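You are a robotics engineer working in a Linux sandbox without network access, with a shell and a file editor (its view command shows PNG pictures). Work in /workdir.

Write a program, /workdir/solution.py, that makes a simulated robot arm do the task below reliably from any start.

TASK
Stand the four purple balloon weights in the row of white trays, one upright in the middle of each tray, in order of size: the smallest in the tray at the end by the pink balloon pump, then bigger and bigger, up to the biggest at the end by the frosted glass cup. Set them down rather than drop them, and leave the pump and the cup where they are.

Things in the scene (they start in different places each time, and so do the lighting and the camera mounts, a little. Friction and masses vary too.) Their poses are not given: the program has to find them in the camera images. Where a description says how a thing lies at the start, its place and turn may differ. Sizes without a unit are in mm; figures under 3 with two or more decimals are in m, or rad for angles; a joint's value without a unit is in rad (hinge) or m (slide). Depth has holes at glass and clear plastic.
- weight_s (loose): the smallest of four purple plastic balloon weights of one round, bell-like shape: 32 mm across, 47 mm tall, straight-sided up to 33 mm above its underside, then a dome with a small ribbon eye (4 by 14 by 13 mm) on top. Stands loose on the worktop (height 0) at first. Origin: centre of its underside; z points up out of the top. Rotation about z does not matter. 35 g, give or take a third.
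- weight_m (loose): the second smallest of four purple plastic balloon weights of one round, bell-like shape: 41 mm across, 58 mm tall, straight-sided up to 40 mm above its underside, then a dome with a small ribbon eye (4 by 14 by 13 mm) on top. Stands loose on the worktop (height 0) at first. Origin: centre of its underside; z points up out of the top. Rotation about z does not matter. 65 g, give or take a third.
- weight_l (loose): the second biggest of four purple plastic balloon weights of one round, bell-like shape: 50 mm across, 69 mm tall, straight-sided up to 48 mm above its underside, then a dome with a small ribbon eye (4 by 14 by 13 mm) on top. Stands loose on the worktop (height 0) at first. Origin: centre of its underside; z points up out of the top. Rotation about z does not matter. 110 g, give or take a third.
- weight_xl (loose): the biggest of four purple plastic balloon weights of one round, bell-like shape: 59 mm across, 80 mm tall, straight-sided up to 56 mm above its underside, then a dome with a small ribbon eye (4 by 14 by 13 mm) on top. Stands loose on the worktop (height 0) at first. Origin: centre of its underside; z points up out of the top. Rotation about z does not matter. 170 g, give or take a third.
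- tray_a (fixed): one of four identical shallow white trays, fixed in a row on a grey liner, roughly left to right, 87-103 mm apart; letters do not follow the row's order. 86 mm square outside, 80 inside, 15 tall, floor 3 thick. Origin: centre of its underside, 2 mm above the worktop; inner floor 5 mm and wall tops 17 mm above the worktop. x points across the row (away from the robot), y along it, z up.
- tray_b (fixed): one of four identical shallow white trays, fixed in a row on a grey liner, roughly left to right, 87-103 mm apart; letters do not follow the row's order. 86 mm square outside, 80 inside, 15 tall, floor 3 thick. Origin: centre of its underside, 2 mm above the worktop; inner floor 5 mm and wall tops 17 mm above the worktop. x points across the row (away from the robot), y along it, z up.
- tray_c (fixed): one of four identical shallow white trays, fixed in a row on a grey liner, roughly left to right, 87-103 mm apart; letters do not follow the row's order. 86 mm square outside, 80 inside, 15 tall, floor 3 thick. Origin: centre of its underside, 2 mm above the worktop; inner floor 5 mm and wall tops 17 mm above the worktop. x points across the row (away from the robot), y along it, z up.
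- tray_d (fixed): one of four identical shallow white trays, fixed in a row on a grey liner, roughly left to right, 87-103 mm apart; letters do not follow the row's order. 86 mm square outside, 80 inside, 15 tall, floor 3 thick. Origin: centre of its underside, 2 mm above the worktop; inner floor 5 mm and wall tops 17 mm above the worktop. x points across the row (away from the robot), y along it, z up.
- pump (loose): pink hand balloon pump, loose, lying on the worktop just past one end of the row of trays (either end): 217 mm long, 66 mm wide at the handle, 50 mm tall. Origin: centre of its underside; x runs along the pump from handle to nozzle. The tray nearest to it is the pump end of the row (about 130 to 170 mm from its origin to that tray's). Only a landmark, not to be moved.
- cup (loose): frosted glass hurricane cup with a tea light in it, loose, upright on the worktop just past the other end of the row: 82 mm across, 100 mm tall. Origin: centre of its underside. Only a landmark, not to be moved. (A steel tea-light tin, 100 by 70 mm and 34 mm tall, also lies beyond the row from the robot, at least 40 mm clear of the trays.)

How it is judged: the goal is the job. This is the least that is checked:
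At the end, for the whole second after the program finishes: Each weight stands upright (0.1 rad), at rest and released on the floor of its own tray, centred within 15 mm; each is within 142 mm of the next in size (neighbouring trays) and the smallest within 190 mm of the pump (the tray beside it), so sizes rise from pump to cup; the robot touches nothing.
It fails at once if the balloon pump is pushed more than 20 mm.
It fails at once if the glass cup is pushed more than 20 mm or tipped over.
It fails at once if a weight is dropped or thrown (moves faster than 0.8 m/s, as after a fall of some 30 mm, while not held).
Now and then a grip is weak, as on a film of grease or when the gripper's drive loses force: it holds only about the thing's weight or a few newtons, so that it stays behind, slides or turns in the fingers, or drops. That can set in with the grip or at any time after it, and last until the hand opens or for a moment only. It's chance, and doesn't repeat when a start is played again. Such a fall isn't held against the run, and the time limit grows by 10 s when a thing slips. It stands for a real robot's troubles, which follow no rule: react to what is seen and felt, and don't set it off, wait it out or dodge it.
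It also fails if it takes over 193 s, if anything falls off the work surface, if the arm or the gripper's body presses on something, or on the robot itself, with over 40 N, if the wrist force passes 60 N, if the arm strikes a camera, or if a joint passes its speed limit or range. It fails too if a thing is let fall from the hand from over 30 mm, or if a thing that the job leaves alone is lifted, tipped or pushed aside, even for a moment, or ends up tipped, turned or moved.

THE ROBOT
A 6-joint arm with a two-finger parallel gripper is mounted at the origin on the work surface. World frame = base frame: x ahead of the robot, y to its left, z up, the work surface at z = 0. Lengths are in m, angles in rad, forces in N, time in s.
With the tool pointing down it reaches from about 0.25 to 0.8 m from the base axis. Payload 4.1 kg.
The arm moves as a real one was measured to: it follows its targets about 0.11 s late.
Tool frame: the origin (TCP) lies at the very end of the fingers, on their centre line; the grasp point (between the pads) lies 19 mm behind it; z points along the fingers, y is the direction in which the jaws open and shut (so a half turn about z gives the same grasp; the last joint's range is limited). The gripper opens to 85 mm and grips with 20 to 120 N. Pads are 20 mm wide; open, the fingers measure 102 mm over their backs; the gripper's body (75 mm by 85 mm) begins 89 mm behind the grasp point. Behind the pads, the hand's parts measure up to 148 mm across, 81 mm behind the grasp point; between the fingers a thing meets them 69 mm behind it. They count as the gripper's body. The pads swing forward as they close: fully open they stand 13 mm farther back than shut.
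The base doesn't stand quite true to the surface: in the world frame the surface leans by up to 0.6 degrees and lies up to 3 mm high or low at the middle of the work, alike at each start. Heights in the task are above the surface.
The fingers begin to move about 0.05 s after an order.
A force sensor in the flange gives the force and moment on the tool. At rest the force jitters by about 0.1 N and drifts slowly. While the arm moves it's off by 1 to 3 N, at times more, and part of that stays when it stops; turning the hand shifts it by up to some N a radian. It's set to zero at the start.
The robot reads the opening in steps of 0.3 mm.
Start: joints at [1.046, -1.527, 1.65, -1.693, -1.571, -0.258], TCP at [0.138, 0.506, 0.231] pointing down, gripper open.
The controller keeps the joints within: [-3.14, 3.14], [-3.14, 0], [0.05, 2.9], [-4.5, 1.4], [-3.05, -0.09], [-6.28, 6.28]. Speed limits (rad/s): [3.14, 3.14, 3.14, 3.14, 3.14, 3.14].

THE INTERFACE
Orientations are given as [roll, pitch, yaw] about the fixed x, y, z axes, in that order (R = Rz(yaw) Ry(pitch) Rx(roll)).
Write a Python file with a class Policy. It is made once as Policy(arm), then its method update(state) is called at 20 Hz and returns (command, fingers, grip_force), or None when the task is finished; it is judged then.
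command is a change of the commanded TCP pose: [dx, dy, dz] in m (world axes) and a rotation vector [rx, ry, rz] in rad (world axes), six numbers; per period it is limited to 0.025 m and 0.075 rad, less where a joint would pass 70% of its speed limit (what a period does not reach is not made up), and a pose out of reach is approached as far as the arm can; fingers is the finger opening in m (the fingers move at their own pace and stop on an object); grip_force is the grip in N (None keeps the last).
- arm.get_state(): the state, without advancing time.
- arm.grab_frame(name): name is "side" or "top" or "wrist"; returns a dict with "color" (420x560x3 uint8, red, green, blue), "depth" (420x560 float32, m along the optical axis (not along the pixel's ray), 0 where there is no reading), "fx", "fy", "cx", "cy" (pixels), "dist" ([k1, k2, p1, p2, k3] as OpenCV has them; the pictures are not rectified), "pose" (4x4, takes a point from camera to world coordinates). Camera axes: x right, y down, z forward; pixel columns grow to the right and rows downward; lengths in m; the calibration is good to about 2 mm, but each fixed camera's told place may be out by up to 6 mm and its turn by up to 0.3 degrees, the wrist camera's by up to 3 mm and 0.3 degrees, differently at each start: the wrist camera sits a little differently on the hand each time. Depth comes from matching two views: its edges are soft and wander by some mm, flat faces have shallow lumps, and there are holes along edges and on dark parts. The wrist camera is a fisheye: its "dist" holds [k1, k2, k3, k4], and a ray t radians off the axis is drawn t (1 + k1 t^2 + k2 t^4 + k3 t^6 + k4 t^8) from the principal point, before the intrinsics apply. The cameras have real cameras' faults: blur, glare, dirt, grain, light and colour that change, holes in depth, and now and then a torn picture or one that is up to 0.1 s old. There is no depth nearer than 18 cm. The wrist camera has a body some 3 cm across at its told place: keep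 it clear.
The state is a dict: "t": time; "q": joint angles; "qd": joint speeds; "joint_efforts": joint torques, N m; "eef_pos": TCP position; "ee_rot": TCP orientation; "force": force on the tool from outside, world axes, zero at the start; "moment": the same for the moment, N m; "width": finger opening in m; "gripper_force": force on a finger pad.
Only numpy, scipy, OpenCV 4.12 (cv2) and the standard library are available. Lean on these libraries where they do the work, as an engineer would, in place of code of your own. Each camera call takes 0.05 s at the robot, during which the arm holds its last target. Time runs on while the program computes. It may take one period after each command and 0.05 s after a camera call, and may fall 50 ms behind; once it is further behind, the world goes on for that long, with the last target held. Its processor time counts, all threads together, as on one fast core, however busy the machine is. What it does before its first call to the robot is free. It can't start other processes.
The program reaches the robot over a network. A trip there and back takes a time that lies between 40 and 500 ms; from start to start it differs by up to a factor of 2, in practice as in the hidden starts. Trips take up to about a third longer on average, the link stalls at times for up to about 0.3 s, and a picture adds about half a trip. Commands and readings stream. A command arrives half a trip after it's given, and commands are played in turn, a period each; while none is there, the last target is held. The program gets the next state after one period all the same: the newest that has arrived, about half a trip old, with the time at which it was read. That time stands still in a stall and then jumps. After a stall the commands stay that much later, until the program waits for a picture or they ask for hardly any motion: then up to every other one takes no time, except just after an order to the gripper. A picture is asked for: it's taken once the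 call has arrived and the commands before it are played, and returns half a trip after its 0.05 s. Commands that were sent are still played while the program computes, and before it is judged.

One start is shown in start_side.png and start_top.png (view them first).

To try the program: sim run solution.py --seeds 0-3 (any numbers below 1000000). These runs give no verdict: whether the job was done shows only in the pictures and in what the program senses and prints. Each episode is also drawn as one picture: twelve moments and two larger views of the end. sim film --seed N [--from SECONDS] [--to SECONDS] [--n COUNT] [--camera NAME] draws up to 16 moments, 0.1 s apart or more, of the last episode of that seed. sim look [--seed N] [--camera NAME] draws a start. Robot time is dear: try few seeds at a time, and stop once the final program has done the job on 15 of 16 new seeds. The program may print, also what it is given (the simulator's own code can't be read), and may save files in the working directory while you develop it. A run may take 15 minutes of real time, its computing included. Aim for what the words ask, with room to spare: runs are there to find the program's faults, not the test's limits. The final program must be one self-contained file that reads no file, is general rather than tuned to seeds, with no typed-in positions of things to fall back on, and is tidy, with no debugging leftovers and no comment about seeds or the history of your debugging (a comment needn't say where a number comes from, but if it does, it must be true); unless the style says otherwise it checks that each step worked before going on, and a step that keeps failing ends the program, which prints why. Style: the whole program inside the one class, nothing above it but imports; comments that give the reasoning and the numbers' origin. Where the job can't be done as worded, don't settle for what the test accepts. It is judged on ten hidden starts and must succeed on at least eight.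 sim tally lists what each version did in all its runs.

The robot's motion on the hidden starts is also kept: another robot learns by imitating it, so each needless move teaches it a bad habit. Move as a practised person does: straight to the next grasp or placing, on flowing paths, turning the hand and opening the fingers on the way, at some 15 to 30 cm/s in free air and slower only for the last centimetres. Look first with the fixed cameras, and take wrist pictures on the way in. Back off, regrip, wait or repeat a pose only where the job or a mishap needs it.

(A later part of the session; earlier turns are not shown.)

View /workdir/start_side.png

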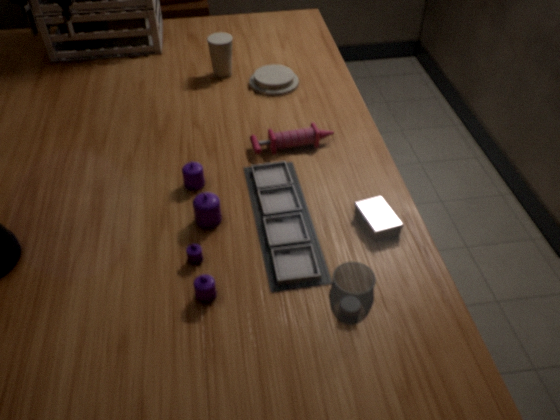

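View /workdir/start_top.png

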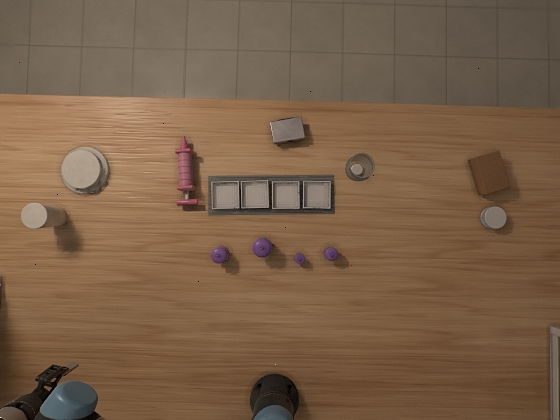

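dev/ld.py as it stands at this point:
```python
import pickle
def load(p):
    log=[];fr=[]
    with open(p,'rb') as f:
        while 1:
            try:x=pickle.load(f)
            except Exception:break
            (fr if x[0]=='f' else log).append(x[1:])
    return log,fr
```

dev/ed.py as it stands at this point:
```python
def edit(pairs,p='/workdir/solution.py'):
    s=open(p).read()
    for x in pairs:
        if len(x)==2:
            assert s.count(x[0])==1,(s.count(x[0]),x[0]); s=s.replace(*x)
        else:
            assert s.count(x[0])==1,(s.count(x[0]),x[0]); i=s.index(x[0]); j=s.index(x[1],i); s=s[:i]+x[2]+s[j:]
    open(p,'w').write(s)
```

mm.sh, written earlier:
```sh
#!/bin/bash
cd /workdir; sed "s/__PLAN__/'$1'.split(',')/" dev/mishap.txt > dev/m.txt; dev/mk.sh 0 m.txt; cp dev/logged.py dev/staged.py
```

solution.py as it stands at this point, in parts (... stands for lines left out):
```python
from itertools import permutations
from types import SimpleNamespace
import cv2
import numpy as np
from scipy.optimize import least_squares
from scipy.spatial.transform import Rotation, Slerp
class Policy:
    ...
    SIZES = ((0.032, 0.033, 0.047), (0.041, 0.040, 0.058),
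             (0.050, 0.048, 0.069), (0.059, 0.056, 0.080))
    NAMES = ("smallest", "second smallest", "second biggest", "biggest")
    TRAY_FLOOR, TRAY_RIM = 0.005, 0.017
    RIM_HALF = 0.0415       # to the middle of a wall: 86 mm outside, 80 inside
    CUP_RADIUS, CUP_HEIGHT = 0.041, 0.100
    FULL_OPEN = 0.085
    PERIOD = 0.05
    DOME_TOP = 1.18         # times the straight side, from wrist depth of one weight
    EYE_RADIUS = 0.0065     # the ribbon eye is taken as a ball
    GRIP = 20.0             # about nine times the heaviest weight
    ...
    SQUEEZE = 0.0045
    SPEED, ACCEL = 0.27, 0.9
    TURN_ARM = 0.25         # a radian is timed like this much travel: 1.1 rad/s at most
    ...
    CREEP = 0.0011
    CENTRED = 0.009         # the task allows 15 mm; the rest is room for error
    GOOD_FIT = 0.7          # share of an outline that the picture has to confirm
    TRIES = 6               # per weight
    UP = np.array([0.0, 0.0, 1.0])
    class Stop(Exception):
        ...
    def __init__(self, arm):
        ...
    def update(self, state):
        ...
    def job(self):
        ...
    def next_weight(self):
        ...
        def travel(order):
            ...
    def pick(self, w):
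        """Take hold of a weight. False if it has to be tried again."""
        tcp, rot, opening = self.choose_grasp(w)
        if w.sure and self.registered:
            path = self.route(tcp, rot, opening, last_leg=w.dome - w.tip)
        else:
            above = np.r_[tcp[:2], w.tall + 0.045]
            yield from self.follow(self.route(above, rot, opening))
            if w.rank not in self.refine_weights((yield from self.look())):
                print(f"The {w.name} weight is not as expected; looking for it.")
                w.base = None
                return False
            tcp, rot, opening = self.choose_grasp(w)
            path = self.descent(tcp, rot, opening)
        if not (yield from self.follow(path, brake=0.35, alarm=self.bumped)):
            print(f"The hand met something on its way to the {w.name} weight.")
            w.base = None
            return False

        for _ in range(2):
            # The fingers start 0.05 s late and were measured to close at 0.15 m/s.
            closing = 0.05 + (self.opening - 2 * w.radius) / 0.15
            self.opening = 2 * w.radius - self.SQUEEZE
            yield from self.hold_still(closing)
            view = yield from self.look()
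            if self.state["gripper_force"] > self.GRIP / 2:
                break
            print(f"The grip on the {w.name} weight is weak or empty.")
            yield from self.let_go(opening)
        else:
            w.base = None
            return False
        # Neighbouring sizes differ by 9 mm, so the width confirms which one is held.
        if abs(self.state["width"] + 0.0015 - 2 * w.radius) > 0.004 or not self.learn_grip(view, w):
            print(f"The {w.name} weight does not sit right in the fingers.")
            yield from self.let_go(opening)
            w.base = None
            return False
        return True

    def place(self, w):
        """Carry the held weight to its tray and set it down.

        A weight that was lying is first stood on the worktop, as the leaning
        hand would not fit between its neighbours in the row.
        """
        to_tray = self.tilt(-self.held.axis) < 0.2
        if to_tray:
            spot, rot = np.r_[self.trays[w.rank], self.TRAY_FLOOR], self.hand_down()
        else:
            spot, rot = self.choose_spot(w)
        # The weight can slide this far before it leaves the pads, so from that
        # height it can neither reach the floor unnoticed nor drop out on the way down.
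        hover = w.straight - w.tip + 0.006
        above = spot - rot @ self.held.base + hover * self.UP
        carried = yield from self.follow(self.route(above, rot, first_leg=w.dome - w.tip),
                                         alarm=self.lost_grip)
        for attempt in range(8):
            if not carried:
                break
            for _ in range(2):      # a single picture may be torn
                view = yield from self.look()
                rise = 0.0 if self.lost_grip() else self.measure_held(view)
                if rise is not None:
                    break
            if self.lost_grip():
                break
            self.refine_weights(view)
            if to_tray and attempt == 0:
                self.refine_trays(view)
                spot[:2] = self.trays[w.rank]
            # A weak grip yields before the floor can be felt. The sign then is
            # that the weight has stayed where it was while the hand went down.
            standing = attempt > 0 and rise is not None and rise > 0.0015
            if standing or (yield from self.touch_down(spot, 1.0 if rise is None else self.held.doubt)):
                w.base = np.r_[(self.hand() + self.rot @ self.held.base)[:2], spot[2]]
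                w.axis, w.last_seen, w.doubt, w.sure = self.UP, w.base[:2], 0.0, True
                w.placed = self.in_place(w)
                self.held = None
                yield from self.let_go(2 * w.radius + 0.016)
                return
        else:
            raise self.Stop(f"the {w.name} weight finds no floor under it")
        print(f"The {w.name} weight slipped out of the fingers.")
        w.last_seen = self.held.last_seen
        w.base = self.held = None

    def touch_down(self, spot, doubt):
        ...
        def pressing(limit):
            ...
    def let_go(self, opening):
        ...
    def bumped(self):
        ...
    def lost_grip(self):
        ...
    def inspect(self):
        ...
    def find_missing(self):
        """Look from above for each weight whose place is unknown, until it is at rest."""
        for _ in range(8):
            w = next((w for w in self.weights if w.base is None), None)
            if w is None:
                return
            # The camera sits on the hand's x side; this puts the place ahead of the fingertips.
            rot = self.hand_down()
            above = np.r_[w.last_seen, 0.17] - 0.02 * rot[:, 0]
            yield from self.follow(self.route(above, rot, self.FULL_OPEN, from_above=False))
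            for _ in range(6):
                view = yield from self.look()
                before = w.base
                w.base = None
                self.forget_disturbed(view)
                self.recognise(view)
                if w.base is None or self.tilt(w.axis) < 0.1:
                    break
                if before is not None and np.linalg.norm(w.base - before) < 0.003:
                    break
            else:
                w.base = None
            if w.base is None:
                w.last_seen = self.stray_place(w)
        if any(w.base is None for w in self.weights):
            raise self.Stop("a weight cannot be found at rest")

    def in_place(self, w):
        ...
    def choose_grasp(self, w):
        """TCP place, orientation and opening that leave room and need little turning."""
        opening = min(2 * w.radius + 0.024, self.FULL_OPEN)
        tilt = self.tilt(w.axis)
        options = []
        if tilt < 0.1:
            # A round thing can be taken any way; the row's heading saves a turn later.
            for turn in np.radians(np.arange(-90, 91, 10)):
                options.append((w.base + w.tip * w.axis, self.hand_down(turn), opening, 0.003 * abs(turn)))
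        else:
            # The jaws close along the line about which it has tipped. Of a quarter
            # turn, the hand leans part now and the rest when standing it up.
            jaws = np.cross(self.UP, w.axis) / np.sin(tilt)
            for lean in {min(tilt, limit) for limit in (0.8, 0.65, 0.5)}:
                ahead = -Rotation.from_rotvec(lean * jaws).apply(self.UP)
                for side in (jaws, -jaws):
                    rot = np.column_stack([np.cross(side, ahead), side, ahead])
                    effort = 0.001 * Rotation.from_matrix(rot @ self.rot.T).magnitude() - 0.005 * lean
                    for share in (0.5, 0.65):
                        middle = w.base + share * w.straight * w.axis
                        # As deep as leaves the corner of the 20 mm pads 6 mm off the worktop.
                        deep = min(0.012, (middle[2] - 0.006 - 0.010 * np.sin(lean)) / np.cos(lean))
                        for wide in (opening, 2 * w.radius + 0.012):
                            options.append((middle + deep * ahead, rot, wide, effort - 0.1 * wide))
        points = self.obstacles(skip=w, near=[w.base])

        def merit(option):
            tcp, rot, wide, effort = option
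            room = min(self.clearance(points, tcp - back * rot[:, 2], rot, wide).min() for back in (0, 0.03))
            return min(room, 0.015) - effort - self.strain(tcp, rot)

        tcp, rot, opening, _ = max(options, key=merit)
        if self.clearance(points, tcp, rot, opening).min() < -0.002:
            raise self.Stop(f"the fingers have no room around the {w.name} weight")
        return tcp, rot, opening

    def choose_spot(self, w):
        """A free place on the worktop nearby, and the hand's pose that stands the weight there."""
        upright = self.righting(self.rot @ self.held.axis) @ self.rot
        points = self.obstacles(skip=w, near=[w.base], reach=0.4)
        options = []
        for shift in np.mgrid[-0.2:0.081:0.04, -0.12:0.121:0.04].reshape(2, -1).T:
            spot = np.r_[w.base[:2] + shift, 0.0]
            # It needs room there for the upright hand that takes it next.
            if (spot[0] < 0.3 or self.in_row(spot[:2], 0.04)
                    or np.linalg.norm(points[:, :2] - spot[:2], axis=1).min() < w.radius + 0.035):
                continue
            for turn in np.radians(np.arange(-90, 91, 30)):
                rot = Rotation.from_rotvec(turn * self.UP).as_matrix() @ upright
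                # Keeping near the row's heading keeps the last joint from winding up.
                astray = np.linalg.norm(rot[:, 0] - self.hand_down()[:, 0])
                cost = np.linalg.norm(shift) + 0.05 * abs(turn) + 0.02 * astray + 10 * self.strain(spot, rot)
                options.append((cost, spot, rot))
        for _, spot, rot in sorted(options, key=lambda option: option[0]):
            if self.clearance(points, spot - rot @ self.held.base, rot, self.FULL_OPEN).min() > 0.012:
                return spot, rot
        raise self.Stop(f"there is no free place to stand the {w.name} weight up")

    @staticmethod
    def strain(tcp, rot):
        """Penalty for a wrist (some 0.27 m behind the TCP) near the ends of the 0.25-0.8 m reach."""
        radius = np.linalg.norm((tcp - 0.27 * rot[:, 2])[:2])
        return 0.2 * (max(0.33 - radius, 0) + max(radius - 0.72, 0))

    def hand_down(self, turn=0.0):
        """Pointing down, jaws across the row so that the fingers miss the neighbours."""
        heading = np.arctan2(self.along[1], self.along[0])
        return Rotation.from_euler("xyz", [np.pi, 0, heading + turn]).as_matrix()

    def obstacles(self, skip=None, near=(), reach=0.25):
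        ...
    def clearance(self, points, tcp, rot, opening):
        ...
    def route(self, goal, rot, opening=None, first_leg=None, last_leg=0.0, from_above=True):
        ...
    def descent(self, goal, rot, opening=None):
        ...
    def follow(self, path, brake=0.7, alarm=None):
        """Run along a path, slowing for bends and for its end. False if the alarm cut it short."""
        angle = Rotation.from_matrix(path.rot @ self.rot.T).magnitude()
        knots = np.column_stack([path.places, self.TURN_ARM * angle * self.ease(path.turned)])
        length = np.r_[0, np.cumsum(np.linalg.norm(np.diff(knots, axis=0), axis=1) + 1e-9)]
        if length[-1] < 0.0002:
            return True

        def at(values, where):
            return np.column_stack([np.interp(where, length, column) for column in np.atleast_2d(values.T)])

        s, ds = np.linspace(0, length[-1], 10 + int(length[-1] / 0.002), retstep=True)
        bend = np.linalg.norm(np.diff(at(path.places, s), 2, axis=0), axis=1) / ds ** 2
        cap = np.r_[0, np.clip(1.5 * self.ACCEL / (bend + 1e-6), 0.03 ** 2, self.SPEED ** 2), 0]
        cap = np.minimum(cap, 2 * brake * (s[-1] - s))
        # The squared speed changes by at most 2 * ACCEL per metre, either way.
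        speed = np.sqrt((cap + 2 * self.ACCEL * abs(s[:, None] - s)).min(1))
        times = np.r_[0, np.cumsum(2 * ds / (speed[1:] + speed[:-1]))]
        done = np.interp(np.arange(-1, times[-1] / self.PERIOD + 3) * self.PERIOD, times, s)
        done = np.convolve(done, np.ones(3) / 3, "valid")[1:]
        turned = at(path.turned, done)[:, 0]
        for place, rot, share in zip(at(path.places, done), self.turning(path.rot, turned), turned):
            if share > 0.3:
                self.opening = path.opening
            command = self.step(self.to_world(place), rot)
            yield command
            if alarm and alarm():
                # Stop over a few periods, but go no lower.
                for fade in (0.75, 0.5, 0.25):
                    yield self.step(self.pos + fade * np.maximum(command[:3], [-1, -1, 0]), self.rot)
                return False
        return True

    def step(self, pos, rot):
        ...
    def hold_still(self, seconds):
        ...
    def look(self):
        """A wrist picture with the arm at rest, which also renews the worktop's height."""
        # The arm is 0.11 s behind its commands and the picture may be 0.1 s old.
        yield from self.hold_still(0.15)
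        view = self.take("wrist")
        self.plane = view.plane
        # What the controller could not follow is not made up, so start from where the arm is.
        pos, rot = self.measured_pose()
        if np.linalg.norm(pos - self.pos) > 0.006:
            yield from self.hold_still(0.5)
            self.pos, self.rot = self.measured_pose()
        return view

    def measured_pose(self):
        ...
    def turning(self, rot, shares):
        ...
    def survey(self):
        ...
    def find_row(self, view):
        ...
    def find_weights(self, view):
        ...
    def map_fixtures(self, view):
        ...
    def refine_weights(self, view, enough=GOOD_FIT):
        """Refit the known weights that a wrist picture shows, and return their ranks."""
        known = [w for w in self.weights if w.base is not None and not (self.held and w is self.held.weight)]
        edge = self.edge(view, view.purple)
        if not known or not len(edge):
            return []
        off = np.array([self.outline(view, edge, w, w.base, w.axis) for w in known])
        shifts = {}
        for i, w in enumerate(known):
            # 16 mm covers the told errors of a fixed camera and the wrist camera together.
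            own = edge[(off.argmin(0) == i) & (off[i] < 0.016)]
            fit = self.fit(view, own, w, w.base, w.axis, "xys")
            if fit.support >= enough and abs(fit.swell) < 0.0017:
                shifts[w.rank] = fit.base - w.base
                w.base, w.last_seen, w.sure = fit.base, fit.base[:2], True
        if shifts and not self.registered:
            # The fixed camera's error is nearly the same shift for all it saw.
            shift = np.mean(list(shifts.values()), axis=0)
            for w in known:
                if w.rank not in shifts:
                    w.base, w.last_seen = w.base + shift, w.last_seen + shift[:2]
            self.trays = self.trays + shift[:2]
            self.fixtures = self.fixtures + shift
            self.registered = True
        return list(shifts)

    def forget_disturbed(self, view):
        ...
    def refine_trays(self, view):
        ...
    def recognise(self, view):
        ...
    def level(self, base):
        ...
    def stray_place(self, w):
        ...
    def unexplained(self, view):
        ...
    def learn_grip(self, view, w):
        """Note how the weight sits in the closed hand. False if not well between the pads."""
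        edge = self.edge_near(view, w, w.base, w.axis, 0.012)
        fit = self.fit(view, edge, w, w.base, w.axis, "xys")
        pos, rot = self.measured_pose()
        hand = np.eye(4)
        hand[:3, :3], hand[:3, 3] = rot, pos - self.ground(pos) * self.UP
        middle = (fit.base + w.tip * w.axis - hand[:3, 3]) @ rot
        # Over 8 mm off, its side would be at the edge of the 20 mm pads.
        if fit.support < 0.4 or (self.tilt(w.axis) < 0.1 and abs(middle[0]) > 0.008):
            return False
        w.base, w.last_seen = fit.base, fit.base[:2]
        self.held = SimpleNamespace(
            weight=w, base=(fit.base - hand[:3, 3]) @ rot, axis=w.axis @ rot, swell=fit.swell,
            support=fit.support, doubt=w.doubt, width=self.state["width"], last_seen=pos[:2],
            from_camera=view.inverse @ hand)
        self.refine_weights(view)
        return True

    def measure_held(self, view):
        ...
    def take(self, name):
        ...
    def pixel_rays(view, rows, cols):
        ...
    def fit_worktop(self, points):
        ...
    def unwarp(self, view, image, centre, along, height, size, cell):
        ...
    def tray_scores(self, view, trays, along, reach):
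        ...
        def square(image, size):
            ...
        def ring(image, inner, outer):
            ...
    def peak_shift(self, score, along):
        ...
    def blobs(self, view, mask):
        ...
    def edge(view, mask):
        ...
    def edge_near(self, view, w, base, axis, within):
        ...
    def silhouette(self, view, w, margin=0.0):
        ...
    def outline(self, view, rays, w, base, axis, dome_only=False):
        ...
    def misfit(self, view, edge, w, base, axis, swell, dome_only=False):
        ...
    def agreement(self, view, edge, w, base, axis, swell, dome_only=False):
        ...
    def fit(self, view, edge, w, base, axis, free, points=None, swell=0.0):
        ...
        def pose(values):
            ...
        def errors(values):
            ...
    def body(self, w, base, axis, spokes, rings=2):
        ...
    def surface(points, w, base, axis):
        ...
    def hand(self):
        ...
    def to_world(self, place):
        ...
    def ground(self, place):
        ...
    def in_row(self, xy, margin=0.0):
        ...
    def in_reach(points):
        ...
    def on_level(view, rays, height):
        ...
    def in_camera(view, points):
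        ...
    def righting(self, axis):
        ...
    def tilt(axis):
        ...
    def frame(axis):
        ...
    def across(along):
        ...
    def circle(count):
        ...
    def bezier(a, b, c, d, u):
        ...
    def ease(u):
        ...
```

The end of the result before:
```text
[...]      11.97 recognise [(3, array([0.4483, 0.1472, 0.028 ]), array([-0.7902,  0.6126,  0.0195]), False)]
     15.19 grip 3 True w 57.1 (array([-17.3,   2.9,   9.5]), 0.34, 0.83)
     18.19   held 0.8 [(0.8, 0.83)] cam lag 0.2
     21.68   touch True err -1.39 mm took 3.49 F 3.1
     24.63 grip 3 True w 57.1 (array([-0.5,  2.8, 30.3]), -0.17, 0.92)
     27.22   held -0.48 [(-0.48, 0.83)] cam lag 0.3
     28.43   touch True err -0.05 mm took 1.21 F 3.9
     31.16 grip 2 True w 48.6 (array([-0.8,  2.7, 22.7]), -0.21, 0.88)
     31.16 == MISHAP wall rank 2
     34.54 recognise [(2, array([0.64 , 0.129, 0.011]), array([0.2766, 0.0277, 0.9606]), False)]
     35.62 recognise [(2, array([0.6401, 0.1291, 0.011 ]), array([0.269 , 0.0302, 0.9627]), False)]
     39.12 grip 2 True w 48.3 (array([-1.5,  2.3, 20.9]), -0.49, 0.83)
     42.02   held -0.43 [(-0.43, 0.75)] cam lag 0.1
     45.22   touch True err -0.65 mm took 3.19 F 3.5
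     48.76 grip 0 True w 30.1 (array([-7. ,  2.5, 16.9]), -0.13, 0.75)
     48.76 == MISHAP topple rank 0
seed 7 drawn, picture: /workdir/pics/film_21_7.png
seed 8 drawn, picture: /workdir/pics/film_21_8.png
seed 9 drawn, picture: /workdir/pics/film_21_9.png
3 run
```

```bash
cd /workdir; sim film --seed 9 --from 49.3 --to 50.8 --n 6 --camera side; cat > dev/k.py <<'E'
import sys,numpy as np
from ld import load
from scipy.spatial.transform import Rotation as R
np.set_printoptions(legacy='1.25',precision=3,suppress=True,linewidth=170)
d=[.1625,0,0,.1333,.0997,.0996];a=[0,-.425,-.3922,0,0,0];al=[np.pi/2,0,0,np.pi/2,-np.pi/2,0]
def fk(q):
    T=np.diag([-1,-1,1,1.])
    for i in range(6):
        c,s,ca,sa=np.cos(q[i]),np.sin(q[i]),np.cos(al[i]),np.sin(al[i]);T=T@np.array([[c,-s*ca,s*sa,a[i]*c],[s,c*ca,-c*sa,a[i]*s],[0,sa,ca,d[i]],[0,0,0,1]])
    return T
for p,ts in (('dev/r_965201.pkl',[0,15.2,18.2,50.2,50.5,50.8]),('dev/r_965373.pkl',[13,13.5,14,14.9,17.9,54.2,57.2]),('dev/r_965105.pkl',[14.9,17.8,39.2,59.5,62.5,83.1])):
    log,fr=load(p);T=np.array([l[0]['t'] for l in log])
    for t in ts:
        st=log[abs(T-t).argmin()][0];F=fk(st['q']);r=R.from_euler('xyz',st['ee_rot']).as_matrix()
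        w=st['eef_pos']-.27*r[:,2]
        print(t,st['q'],st['eef_pos'],r[:,2],'tool',(st['eef_pos']-F[:3,3])@F[:3,:3],'wr %.2f'%np.hypot(*w[:2]))
    for l in log:
        if abs(l[0]['qd']).max()>1.9:print('   fast',round(l[0]['t'],2),l[0]['qd'],l[0]['q'])
E
python3 dev/k.py
```

```text
picture: /workdir/pics/part_0_9.png
0 [ 1.046 -1.527  1.65  -1.693 -1.571 -0.258] [0.138 0.506 0.231] [-0. -0. -1.] tool [-0.001 -0.     0.208] wr 0.53
15.2 [ 0.502 -1.237  2.453 -3.176 -2.29  -2.127] [0.433 0.159 0.02 ] [ 0.567 -0.44  -0.696] tool [0.    0.    0.208] wr 0.39
18.2 [-0.335 -1.291  1.966 -1.693 -1.034 -2.449] [0.445 0.154 0.048] [-0.258  0.631 -0.731] tool [ 0.001 -0.001  0.209] wr 0.51
50.2 [-0.575 -1.716  2.499 -2.751 -1.675 -2.602] [ 0.414 -0.147  0.063] [ 0.267 -0.297 -0.917] tool [0.001 0.    0.208] wr 0.35
50.5 [-0.6   -1.621  2.706 -3.3   -1.643 -2.868] [ 0.415 -0.149  0.055] [ 0.454 -0.398 -0.797] tool [0.001 0.    0.208] wr 0.30
50.8 [-0.616 -1.567  2.746 -3.443 -1.621 -2.929] [ 0.415 -0.149  0.053] [ 0.492 -0.41  -0.768] tool [0.001 0.001 0.208] wr 0.29
   fast 50.46 [-0.17   0.555  0.66  -2.012  0.225 -0.912] [-0.59  -1.652  2.673 -3.197 -1.656 -2.822]
   fast 50.51 [-0.218  0.704  0.635 -2.107  0.29  -0.917] [-0.6   -1.621  2.706 -3.3   -1.643 -2.868]
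   fast 50.52 [-0.233  0.754  0.622 -2.128  0.311 -0.912] [-0.604 -1.608  2.716 -3.336 -1.638 -2.883]
   fast 50.58 [-0.272  0.891  0.576 -2.168  0.364 -0.884] [-0.616 -1.567  2.746 -3.443 -1.621 -2.929]
13 [ 0.296 -1.21   1.489 -1.703 -1.62  -0.672] [0.521 0.283 0.133] [-0.126 -0.09  -0.988] tool [-0.001 -0.     0.208] wr 0.63
13.5 [ 0.301 -0.942  1.212 -1.452 -1.609 -0.211] [0.54  0.295 0.079] [-0.351 -0.149 -0.925] tool [-0.001 -0.     0.208] wr 0.72
14 [ 0.286 -0.829  1.186 -1.426 -1.572 -0.002] [0.532 0.296 0.021] [-0.461 -0.136 -0.877] tool [-0.001  0.     0.209] wr 0.74
14.9 [ 0.286 -0.835  1.235 -1.47  -1.571 -0.001] [0.524 0.294 0.007] [-0.461 -0.136 -0.877] tool [-0.001  0.     0.209] wr 0.73
17.9 [ 0.279 -0.912  2.477 -4.186 -1.558 -0.003] [0.519 0.292 0.04 ] [ 0.83   0.251 -0.498] tool [-0.001 -0.001  0.209] wr 0.37
54.2 [-0.009 -1.222  2.005 -1.986 -2.149 -0.954] [ 0.423 -0.038  0.009] [-0.306 -0.544 -0.781] tool [-0.    -0.     0.208] wr 0.52
57.2 [-1.156 -1.549  2.429 -1.802 -0.897 -2.448] [ 0.377 -0.045  0.033] [ 0.381  0.684 -0.623] tool [ 0.001 -0.001  0.209] wr 0.36
   fast 8.91 [-0.     0.871 -1.995  1.108 -0.    -0.001] [ 0.284 -0.367  0.375 -0.629 -1.571 -0.   ]
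   fast 8.95 [-0.     0.932 -2.099  1.139 -0.005 -0.018] [ 0.284 -0.329  0.29  -0.582 -1.571 -0.001]
   fast 16.65 [-0.006 -0.107  0.947 -1.92   0.01  -0.002] [ 0.283 -1.346  2.113 -2.714 -1.566 -0.004]
   fast 16.69 [-0.005 -0.027  0.918 -1.971  0.011 -0.001] [ 0.283 -1.349  2.152 -2.795 -1.565 -0.004]
   fast 16.74 [-0.006  0.077  0.879 -2.036  0.011 -0.001] [ 0.283 -1.348  2.197 -2.896 -1.565 -0.004]
   fast 16.78 [-0.005  0.169  0.842 -2.093  0.012 -0.   ] [ 0.282 -1.343  2.233 -2.982 -1.564 -0.004]
   fast 16.83 [-0.006  0.291  0.788 -2.148  0.01   0.001] [ 0.282 -1.331  2.274 -3.088 -1.564 -0.004]
   fast 16.92 [-0.006  0.489  0.669 -2.185  0.011  0.001] [ 0.282 -1.299  2.335 -3.269 -1.563 -0.004]
   fast 16.98 [-0.007  0.64   0.563 -2.193  0.011  0.001] [ 0.281 -1.261  2.376 -3.415 -1.562 -0.004]
   fast 17.03 [-0.007  0.747  0.484 -2.196  0.011  0.002] [ 0.281 -1.226  2.402 -3.525 -1.562 -0.004]
   fast 17.08 [-0.006  0.848  0.405 -2.196  0.012  0.004] [ 0.281 -1.186  2.424 -3.634 -1.561 -0.004]
   fast 17.13 [-0.006  0.925  0.324 -2.153  0.012  0.004] [ 0.28  -1.142  2.443 -3.744 -1.56  -0.004]
   fast 17.18 [-0.006  0.934  0.252 -2.017  0.009  0.004] [ 0.28  -1.103  2.455 -3.831 -1.56  -0.004]
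   fast 20.73 [-0.254 -1.144 -0.074  1.976  0.433 -0.85 ] [ 0.222 -1.055  2.586 -4.023 -1.461 -0.15 ]
   fast 20.77 [-0.222 -1.131 -0.172  2.098  0.382 -0.882] [ 0.21  -1.112  2.58  -3.921 -1.441 -0.194]
   fast 21.2 [ 0.003 -0.486 -0.613  1.925  0.001 -0.801] [ 0.178 -1.367  2.454 -3.287 -1.384 -0.457]
   fast 21.22 [ 0.012 -0.448 -0.631  1.909 -0.012 -0.796] [ 0.178 -1.375  2.444 -3.255 -1.385 -0.471]
14.9 [ 0.396 -1.091  1.822 -1.787 -2.213 -0.813] [0.438 0.128 0.014] [-0.133 -0.705 -0.697] tool [-0.    -0.     0.208] wr 0.57
17.8 [-0.564 -1.505  2.342 -2.051 -0.849 -2.084] [0.437 0.123 0.044] [ 0.132  0.698 -0.704] tool [ 0.    -0.001  0.209] wr 0.41
39.2 [ 0.01  -0.838  1.212 -1.563 -1.684 -0.273] [0.627 0.106 0.014] [-0.37  -0.117 -0.922] tool [-0.001 -0.     0.208] wr 0.74
59.5 [ 0.253 -1.     1.721 -2.001 -2.327 -1.159] [0.557 0.064 0.018] [-0.03  -0.717 -0.697] tool [-0.    -0.     0.208] wr 0.62
62.5 [-0.582 -1.17   1.821 -1.764 -0.935 -2.264] [0.557 0.013 0.05 ] [ 0.03   0.692 -0.721] tool [ 0.    -0.001  0.209] wr 0.58
83.1 [-0.231 -1.115  1.928 -2.806 -1.429 -3.447] [0.695 0.019 0.022] [ 0.427  0.045 -0.903] tool [0.001 0.001 0.208] wr 0.58
```

View /workdir/pics/part_0_9.png

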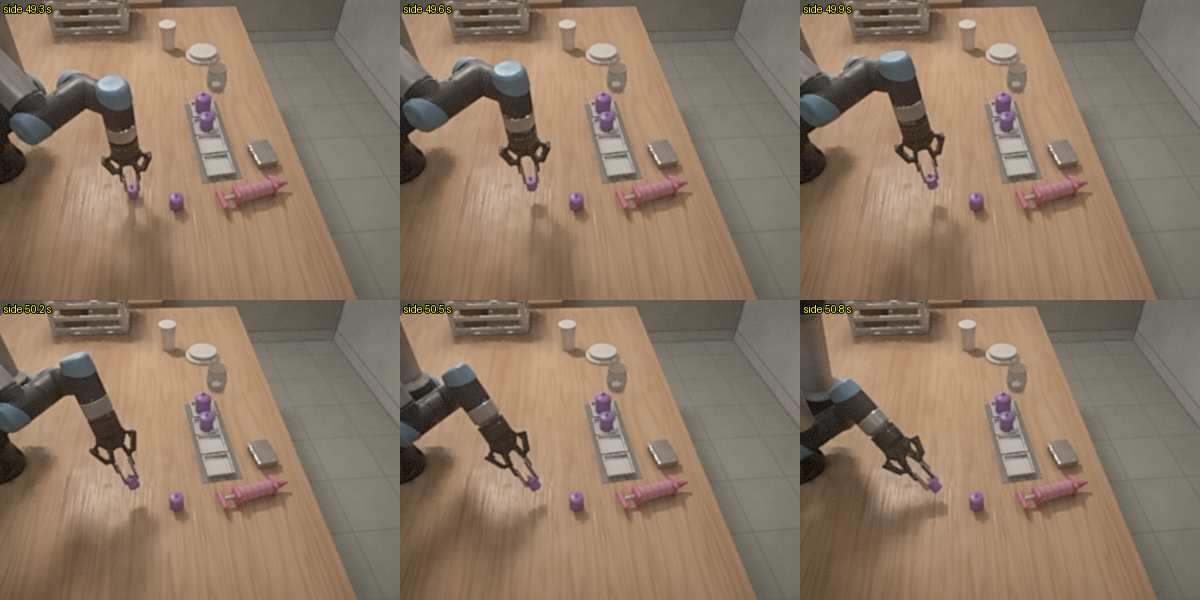

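```bash
cd /workdir/dev; python3 - <<'E'
from ed import edit
edit([
("            for lean in {min(tilt","                    effort =",'''            for lean in {min(tilt, limit) for limit in (0.8, 0.65, 0.5, 0.35, 0.0)}:
                ahead = -Rotation.from_rotvec(lean * jaws).apply(self.UP)
                for side in (jaws, -jaws):
                    rot = np.column_stack([np.cross(side, ahead), side, ahead])
                    # Leaning further than this at the end, the hand's body (or the
                    # camera, if that ends up underneath) would meet the worktop.
                    if (tilt - lean > (1.27 if rot[:, 0] @ w.axis > 0 else 0.97)
                            or not self.comfortable(w.base, rot)):
                        continue
'''),
("return min(room, 0.015) - effort - self.strain(tcp, rot)\n\n","return min(room, 0.015) - effort\n\n        if not options:\n            raise self.Stop(f\"the {w.name} weight lies where the arm cannot stand it up\")\n"),
("                cost = np.linalg.norm(shift) +","        for _, spot, rot in sorted",'''                if self.comfortable(spot, rot):
                    options.append((np.linalg.norm(shift) + 0.05 * abs(turn) + 0.02 * astray, spot, rot))
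'''),
("    def strain","    def hand_down",'''    def comfortable(place, rot):
        """For a leaning hand: is the wrist, some 0.27 m behind it, at a safe distance from the base?

        The arm was seen to fold onto itself at 0.29 m; it is stretched out beyond 0.8 m.
        """
        return 0.35 < np.linalg.norm((place - 0.27 * rot[:, 2])[:2]) < 0.78

'''),
("for shift in np.mgrid[-0.2:0.081:0.04, -0.12:0.121:0.04]","for shift in np.mgrid[-0.28:0.081:0.04, -0.16:0.161:0.04]"),
("        angle = Rotation.from_matrix(path.rot @ self.rot.T).magnitude()\n",'''        # Tipping the hand can take twice the joint speed that turning it does.
        angle = np.linalg.norm(Rotation.from_matrix(path.rot @ self.rot.T).as_rotvec() * [2, 2, 1])
'''),
("        pos, rot = self.measured_pose()\n        if np.linalg.norm(pos - self.pos) > 0.006:\n",'''        pos, rot = self.measured_pose()
        astray = np.linalg.norm(pos - self.pos) > 0.0025 or abs(rot - self.rot).max() > 0.02
        if astray and np.linalg.norm(self.state["force"]) < 15:
'''),
("        if fit.support < 0.4 or (self.tilt(w.axis) < 0.1 and abs(middle[0]) > 0.008):\n",'''        if fit.support < 0.4 or abs(fit.swell) > self.SWELL or np.linalg.norm(fit.base - w.base) > 0.008:
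'''),
("        middle = (fit.base + w.tip * w.axis - hand[:3, 3]) @ rot\n        # Over 8 mm off, its side would be at the edge of the 20 mm pads.\n","        # Over 8 mm from where the hand was aimed, it would be at the edge of the 20 mm pads.\n"),
("abs(fit.swell) < 0.0017:","abs(fit.swell) < self.SWELL:"),
("    TRIES = 6 ","    SWELL = 0.0017          # misfit in radius allowed up close; sizes differ by 4.5 mm\n    TRIES = 6 "),
("            from_camera=view.inverse @ hand)\n        self.refine_weights(view)\n","            from_camera=view.inverse @ hand)\n"),
("            self.refine_weights(view)\n            if to_tray and attempt == 0:\n","            if to_tray and attempt == 0:\n                self.refine_weights(view)\n"),
("            # The camera sits on the hand's x side","            for other in self.weights:      # a falling weight may have knocked them\n                other.sure = False\n            # The camera sits on the hand's x side"),
("        if w.sure and self.registered:","        if self.tilt(w.axis) > 0.1 or (w.sure and self.registered):"),
])
s=open('mishap.txt').read().replace("""turn=s.rng.uniform(-1.2,1.2); sg=s.rng.choice([-1,1])
            r=s.hand_down(turn); r=Rotation.from_rotvec(sg*0.95*r[:,1]).as_matrix()@r
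""","""ok=False
            while not ok:
                turn=s.rng.uniform(-1.5,1.5); sg=s.rng.choice([-1,1])
                r=s.hand_down(turn); r=Rotation.from_rotvec(sg*0.95*r[:,1]).as_matrix()@r; ok=s.comfortable(spot,r)
""")
open('mishap.txt','w').write(s)
E
cat > t.py <<'E'
import sys,numpy as np
sys.path.insert(0,'/workdir');np.set_printoptions(legacy='1.25',precision=4,suppress=True,linewidth=170)
from solution import Policy
from ld import load
class Arm:
    def grab_frame(s,n):return s.f[1]
    def get_state(s):return s.f[2]
fr=load('/workdir/dev/r_965201.pkl')[1];A=Arm();P=Policy(A);A.f=fr[0];P.survey();print([w.base for w in P.weights])
for i,f in enumerate(fr[1:]):
    A.f=f;v=P.take('wrist');P.plane=v.plane;r=P.refine_weights(v);print(i+1,round(f[2]['t'],1),r,P.weights[0].base,f[2]['eef_pos'],f[2]['ee_rot'])
E
python3 t.py
```

```text
[array([ 0.4206, -0.1488,  0.    ]), array([ 0.5429, -0.196 ,  0.    ]), array([0.5502, 0.1792, 0.    ]), array([0.4446, 0.1566, 0.    ])]
1 3.7 [2, 3] [ 0.4158 -0.1519  0.    ] [0.4446 0.1566 0.1246] [-3.1416 -0.      1.6293]
2 5.8 [2, 3] [ 0.4158 -0.1519  0.    ] [0.4405 0.1527 0.0298] [ 3.1406 -0.      1.6294]
3 11.0 [2] [ 0.4158 -0.1519  0.    ] [0.4444 0.1328 0.169 ] [3.1416 0.     1.6293]
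4 12.0 [2] [ 0.4158 -0.1519  0.    ] [0.4444 0.1328 0.169 ] [-3.1416 -0.      1.6293]
5 15.2 [0] [ 0.4123 -0.1437  0.    ] [0.4331 0.1591 0.02  ] [3.1411 0.8005 2.4816]
6 18.2 [] [ 0.4123 -0.1437  0.    ] [0.4447 0.1544 0.0484] [-3.1411 -0.7508  1.9584]
7 24.6 [2, 3] [ 0.4123 -0.1437  0.    ] [0.4501 0.1498 0.0291] [3.1407 0.     1.6294]
8 27.2 [2] [ 0.4123 -0.1437  0.    ] [0.6577 0.2284 0.0638] [-3.1411  0.      1.6293]
9 31.2 [2] [ 0.4123 -0.1437  0.    ] [0.5456 0.1784 0.0207] [ 3.1407 -0.      1.6293]
10 34.5 [] [ 0.4123 -0.1437  0.    ] [0.6353 0.1103 0.168 ] [ 3.1416 -0.      1.6293]
11 35.6 [] [ 0.4123 -0.1437  0.    ] [0.6353 0.1103 0.168 ] [ 3.1416 -0.      1.6293]
12 39.1 [] [ 0.4123 -0.1437  0.    ] [0.6454 0.1297 0.0283] [3.1416 0.2735 0.1117]
13 42.0 [] [ 0.4123 -0.1437  0.    ] [0.6587 0.1324 0.0553] [-3.1413 -0.      1.6293]
14 48.8 [] [ 0.4123 -0.1437  0.    ] [ 0.4125 -0.1438  0.0182] [3.141  0.0005 1.6293]
```

```bash
cd /workdir; dev/mm.sh topple,wall,topple,topple; sim run dev/staged.py --seeds 8-10
```

```bash
cd /workdir; sed -n 1,520p solution.py
```

```bash
cd /workdir; sed -n 521,950p solution.py
```

```text
seed 8: ran (119.8 s, 2.43 s of it while the program computed)
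  peaks (forces smoothed over 0.04 s; joint_speed as a share of its limit): {'wrist_N': 11.14, 'joint_speed': 0.49}
  printed:
    /workdir/dev/r_1292150.pkl
      5.49 grip 2 True w 48.6 (array([ 0.6,  0.7, 22.5]), -0.17, 0.88)
      5.49 == MISHAP topple rank 2
     12.03 recognise [(2, array([0.512, 0.284, 0.024]), array([-0.3806, -0.9247,  0.0118]), False)]
     12.96 recognise [(2, array([0.5118, 0.2839, 0.0239]), array([-0.3768, -0.9262,  0.0137]), False)]
     16.43 grip 2 True w 48.1 (array([15.6,  0.3,  7.5]), 0.32, 0.5)
     20.89   held 0.8 [(0.8, 0.67)] cam lag 0.5
     23.16   touch True err 1.09 mm took 2.27 F 7.5
     26.85 grip 2 True w 48.3 (array([-0.3,  0.5, 22.8]), -0.25, 0.83)
     29.29   held -0.24 [(-0.24, 0.83)] cam lag 0.1
     30.53   touch True err -0.14 mm took 1.24 F 5.3
     35.13 grip 1 True w 39.6 (array([ 0.1,  0.3, 16.5]), 0.03, 0.71)
     35.13 == MISHAP wall rank 1
     38.97 recognise [(1, array([ 0.504 , -0.0604,  0.0112]), array([ 0.3873, -0.1059,  0.9158]), False)]
     40.13 recognise [(1, array([ 0.5041, -0.0605,  0.0114]), array([ 0.3902, -0.1019,  0.9151]), False)]
     43.48 grip 1 True w 39.3 (array([-11.6,   0.6,  12.3]), -0.08, 0.88)
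     45.82   held 1.7 [(1.7, 0.88)] cam lag 0.1
     49.17   touch True err -0.98 mm took 3.35 F 2.6
     52.95 grip 1 True w 39.3 (array([ 0.3,  0.4, 16. ]), -0.08, 0.71)
     54.93   held 0.05 [(0.05, 0.75)] cam lag 0.2
     56.21   touch True err -0.11 mm took 1.27 F 5.4
     58.82 grip 0 True w 30.3 (array([-0.4,  0.3, 16.3]), -0.27, 0.79)
     58.82 == MISHAP topple rank 0
     65.78 recognise [(0, array([ 0.4288, -0.0467,  0.0138]), array([ 0.6849, -0.7252,  0.0707]), False)]
     66.65 recognise [(0, array([ 0.429 , -0.0471,  0.0149]), array([ 0.6783, -0.7338,  0.0373]), False)]
     70.63 grip 0 True w 30.1 (array([-16.5,   0.4,   0.8]), -0.45, 0.67)
     74.91   held 0.42 [(0.42, 0.67)] cam lag 0.1
     77.52   touch True err 0.61 mm took 2.61 F -0.7
     83.09 grip 0 True w 30.1 (array([-1.2,  0.4, 16.2]), -0.27, 0.79)
     85.00   held 0.78 [(0.78, 0.71)] cam lag 0.3
     86.21   touch True err -0.09 mm took 1.21 F 6.3
     88.77 grip 3 True w 57.3 (array([ 1.3,  0.5, 30.7]), -0.26, 0.88)
     88.77 == MISHAP topple rank 3
     95.41 recognise [(3, array([ 0.3521, -0.2091,  0.0285]), array([-0.5979, -0.8015,  0.0099]), False)]
     96.62 recognise [(3, array([ 0.3519, -0.2092,  0.0284]), array([-0.5974, -0.8018,  0.0112]), False)]
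    100.54 grip 3 True w 57.1 (array([19.3,  0.6, 10.3]), -0.03, 0.62)
    104.91   held 0.95 [(0.95, 0.5)] cam lag 0.2
    107.81   touch True err -0.54 mm took 2.90 F 6.0
    111.55 grip 3 True w 57.3 (array([-3.4,  0.6, 30.9]), -0.32, 0.88)
    114.66   held 0.71 [(0.71, 0.75)] cam lag 0.3
    115.83   touch True err 0.11 mm took 1.17 F 4.3
    118.33 inspect True [[-1.9, -3.2], [0.1, -1.6], [-0.7, -1.1], [0.0, 0.6]]
    Done: all four weights were seen standing in their trays.
seed 9: ran (121.61 s, 2.21 s of it while the program computed)
  peaks (forces smoothed over 0.04 s; joint_speed as a share of its limit): {'wrist_N': 12.39, 'joint_speed': 0.33}
  printed:
    /workdir/dev/r_1291990.pkl
      5.67 grip 3 True w 57.3 (array([-0.1,  2.7, 31. ]), -0.15, 0.92)
      5.67 == MISHAP topple rank 3
     12.53 recognise [(3, array([0.4495, 0.1566, 0.0288]), array([ 0.8306, -0.5569,  0.002 ]), False)]
     13.46 recognise [(3, array([0.4497, 0.1568, 0.0284]), array([ 0.8259, -0.5638,  0.0044]), False)]
     17.71 grip 3 True w 57.1 (array([-26.4,   2.7,  -0.4]), -0.28, 0.92)
     22.17   held 0.0 [(0.0, 0.88)] cam lag 0.2
     24.62   touch True err 0.52 mm took 2.46 F 2.7
     30.18 grip 3 True w 57.6 (array([ 2.8,  2.5, 30.4]), -0.14, 0.96)
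     32.72   held -0.29 [(-0.29, 0.92)] cam lag 0.3
     33.95   touch True err -0.07 mm took 1.23 F 2.4
     36.77 grip 2 True w 48.6 (array([-0.8,  2.8, 22.7]), -0.24, 0.88)
     36.77 == MISHAP wall rank 2
     40.33 recognise [(2, array([0.6885, 0.1308, 0.0113]), array([-0.3001,  0.0023,  0.9539]), False)]
     41.27 recognise [(2, array([0.6888, 0.1307, 0.0116]), array([-0.3038,  0.0057,  0.9527]), False)]
     44.73 grip 2 True w 48.6 (array([-5.8,  3. , 18.8]), -0.38, 0.92)
     47.03   held 0.28 [(0.28, 0.92)] cam lag 0.1
     50.00   touch True err -0.13 mm took 2.97 F 3.0
     53.72 grip 2 True w 48.6 (array([-1.6,  2.6, 22.9]), -0.18, 0.88)
     55.76   held -0.38 [(-0.38, 0.88)] cam lag 0.2
     57.03   touch True err -0.17 mm took 1.27 F 2.9
     62.25 grip 0 True w 30.1 (array([ 0.1,  2.5, 16.7]), -0.04, 0.88)
     62.25 == MISHAP topple rank 0
     68.78 recognise [(0, array([ 0.4199, -0.1473,  0.0153]), array([-0.4245, -0.9053, -0.0176]), False)]
     69.85 recognise [(0, array([ 0.4199, -0.1473,  0.0156]), array([-0.4249, -0.9048, -0.0299]), False)]
     73.44 grip 0 True w 29.8 (array([10.4,  2.6,  9. ]), -0.34, 0.62)
     77.92   held 0.47 [(0.47, 0.42), (-0.05, 0.54)] cam lag 0.1
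     80.73   touch True err -0.03 mm took 2.81 F 3.4
     84.38 grip 0 True w 30.1 (array([ 0.8,  2.6, 15.9]), -0.01, 0.83)
     86.88   held -0.58 [(-0.58, 0.83)] cam lag 0.1
     88.07   touch True err -0.12 mm took 1.19 F 3.4
     90.98 grip 1 True w 39.6 (array([-0.1,  2.5, 16.8]), -0.08, 0.75)
     90.98 == MISHAP topple rank 1
     97.57 recognise [(1, array([ 0.5431, -0.1998,  0.0198]), array([0.5118, 0.8591, 0.0053]), False)]
     98.70 recognise [(1, array([ 0.5432, -0.1999,  0.0197]), array([0.5069, 0.862 , 0.0038]), False)]
    102.50 grip 1 True w 39.1 (array([-12.3,   2.8,   5.6]), -0.19, 0.83)
    106.82   held 0.04 [(0.04, 0.92)] cam lag 0.3
    109.95   touch True err -0.37 mm took 3.13 F 3.3
    113.66 grip 1 True w 39.6 (array([ 1.6,  2.5, 16. ]), -0.03, 0.92)
    116.16   held -0.07 [(-0.07, 0.96)] cam lag 0.2
    117.88   touch True err -0.20 mm took 1.72 F 3.2
    120.12 inspect True [[-0.2, -0.2], [1.4, -1.4], [-0.3, -0.6], [0.5, 1.4]]
    Done: all four weights were seen standing in their trays.
seed 10: ran (114.89 s, 2.54 s of it while the program computed)
  peaks (forces smoothed over 0.04 s; joint_speed as a share of its limit): {'wrist_N': 12.16, 'joint_speed': 0.33}
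  printed:
    /workdir/dev/r_1292558.pkl
      5.37 grip 3 True w 57.3 (array([ 0.3, -0.8, 30.4]), -0.29, 0.83)
      5.37 == MISHAP topple rank 3
     12.64 recognise [(3, array([0.4289, 0.1418, 0.0289]), array([ 0.9197, -0.3925, -0.0045]), False)]
     13.42 recognise [(3, array([0.4289, 0.1418, 0.0288]), array([ 0.9211, -0.3894, -0.0003]), False)]
     17.23 grip 3 True w 57.1 (array([20.4, -0.5,  9.5]), -0.09, 0.79)
     21.44   held 0.21 [(0.21, 0.75)] cam lag 0.2
     23.25   touch True err 0.94 mm took 1.81 F 3.4
     27.08 grip 3 True w 57.6 (array([ 0.2, -0.6, 32.3]), -0.32, 0.88)
     29.38   held -0.19 [(-0.19, 0.88)] cam lag 0.2
     30.52   touch True err 0.02 mm took 1.15 F 9.1
     34.23 grip 0 True w 30.3 (array([ 0.5, -0.6, 16.3]), -0.21, 0.83)
     34.23 == MISHAP wall rank 0
     38.48 recognise [(0, array([0.5818, 0.1928, 0.0081]), array([ 0.4242, -0.0764,  0.9024]), False)]
     39.60 recognise [(0, array([0.5823, 0.193 , 0.0077]), array([ 0.4065, -0.0824,  0.9099]), False)]
     42.98 grip 0 True w 30.6 (array([-10. ,  -0.3,   7.4]), 0.38, 0.88)
     44.98   held -0.38 [(-0.38, 0.83)] cam lag 0.1
     48.25   touch True err -3.02 mm took 3.27 F 5.3
     51.94 grip 0 True w 30.3 (array([-3.7, -0.6, 15.9]), 1.08, 0.71)
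     53.57   held 0.49 [(0.49, 0.62)] cam lag 0.1
     54.56   touch True err -0.04 mm took 0.99 F 5.6
     58.59 grip 2 True w 48.3 (array([ 0.5, -0.5, 22.3]), -0.26, 0.79)
     58.59 == MISHAP topple rank 2
     65.42 recognise [(2, array([0.422 , 0.0111, 0.0242]), array([ 0.7649, -0.6442,  0.0055]), False)]
     66.09 recognise [(2, array([0.422 , 0.0112, 0.0239]), array([ 0.7654, -0.6433,  0.0155]), False)]
    The grip on the second biggest weight is weak or empty.
     70.47 grip 2 True w 48.3 (array([19.3, -0.4,  3.7]), -0.17, 0.54)
     74.75   held 0.39 [(0.39, 0.71)] cam lag 0.2
     76.60   touch True err 0.90 mm took 1.85 F 4.6
     80.33 grip 2 True w 48.8 (array([ 0.8, -0.6, 24.5]), -0.24, 0.88)
     81.48   grip force fell 10.178158994531259 0.049344 [0.5226 0.0077 0.0792]
    The second biggest weight has moved 4 mm in the fingers.
     82.07   held -3.94 [(-3.94, 0.88)] cam lag 0.2
     83.63   touch True err 0.30 mm took 1.57 F 5.1
     87.91 grip 1 True w 39.6 (array([ 0.3, -0.7, 16.3]), -0.13, 0.75)
     87.91 == MISHAP topple rank 1
     94.43 recognise [(1, array([ 0.4031, -0.286 ,  0.018 ]), array([-0.8484, -0.518 ,  0.1091]), False)]
     95.11 recognise [(1, array([ 0.403 , -0.2863,  0.0183]), array([-0.8508, -0.5189,  0.0829]), False)]
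     98.51 grip 1 True w 39.3 (array([14.1, -0.4,  9. ]), -0.49, 0.67)
    102.48   held 0.36 [(0.36, 0.58)] cam lag 0.1
    104.24   touch True err 1.37 mm took 1.76 F 5.1
    107.43 grip 1 True w 39.6 (array([ 1.6, -1. , 18.1]), 0.04, 0.88)
    110.43   held -0.03 [(-0.03, 0.96)] cam lag 0.2
    111.51   touch True err -0.04 mm took 1.08 F 5.9
    113.43 inspect True [[1.3, 3.8], [-0.7, -1.3], [0.4, -0.6], [-0.5, -1.1]]
    Done: all four weights were seen standing in their trays.
seed 8 drawn, picture: /workdir/pics/film_24_8.png
seed 9 drawn, picture: /workdir/pics/film_24_9.png
seed 10 drawn, picture: /workdir/pics/film_24_10.png
3 run
```

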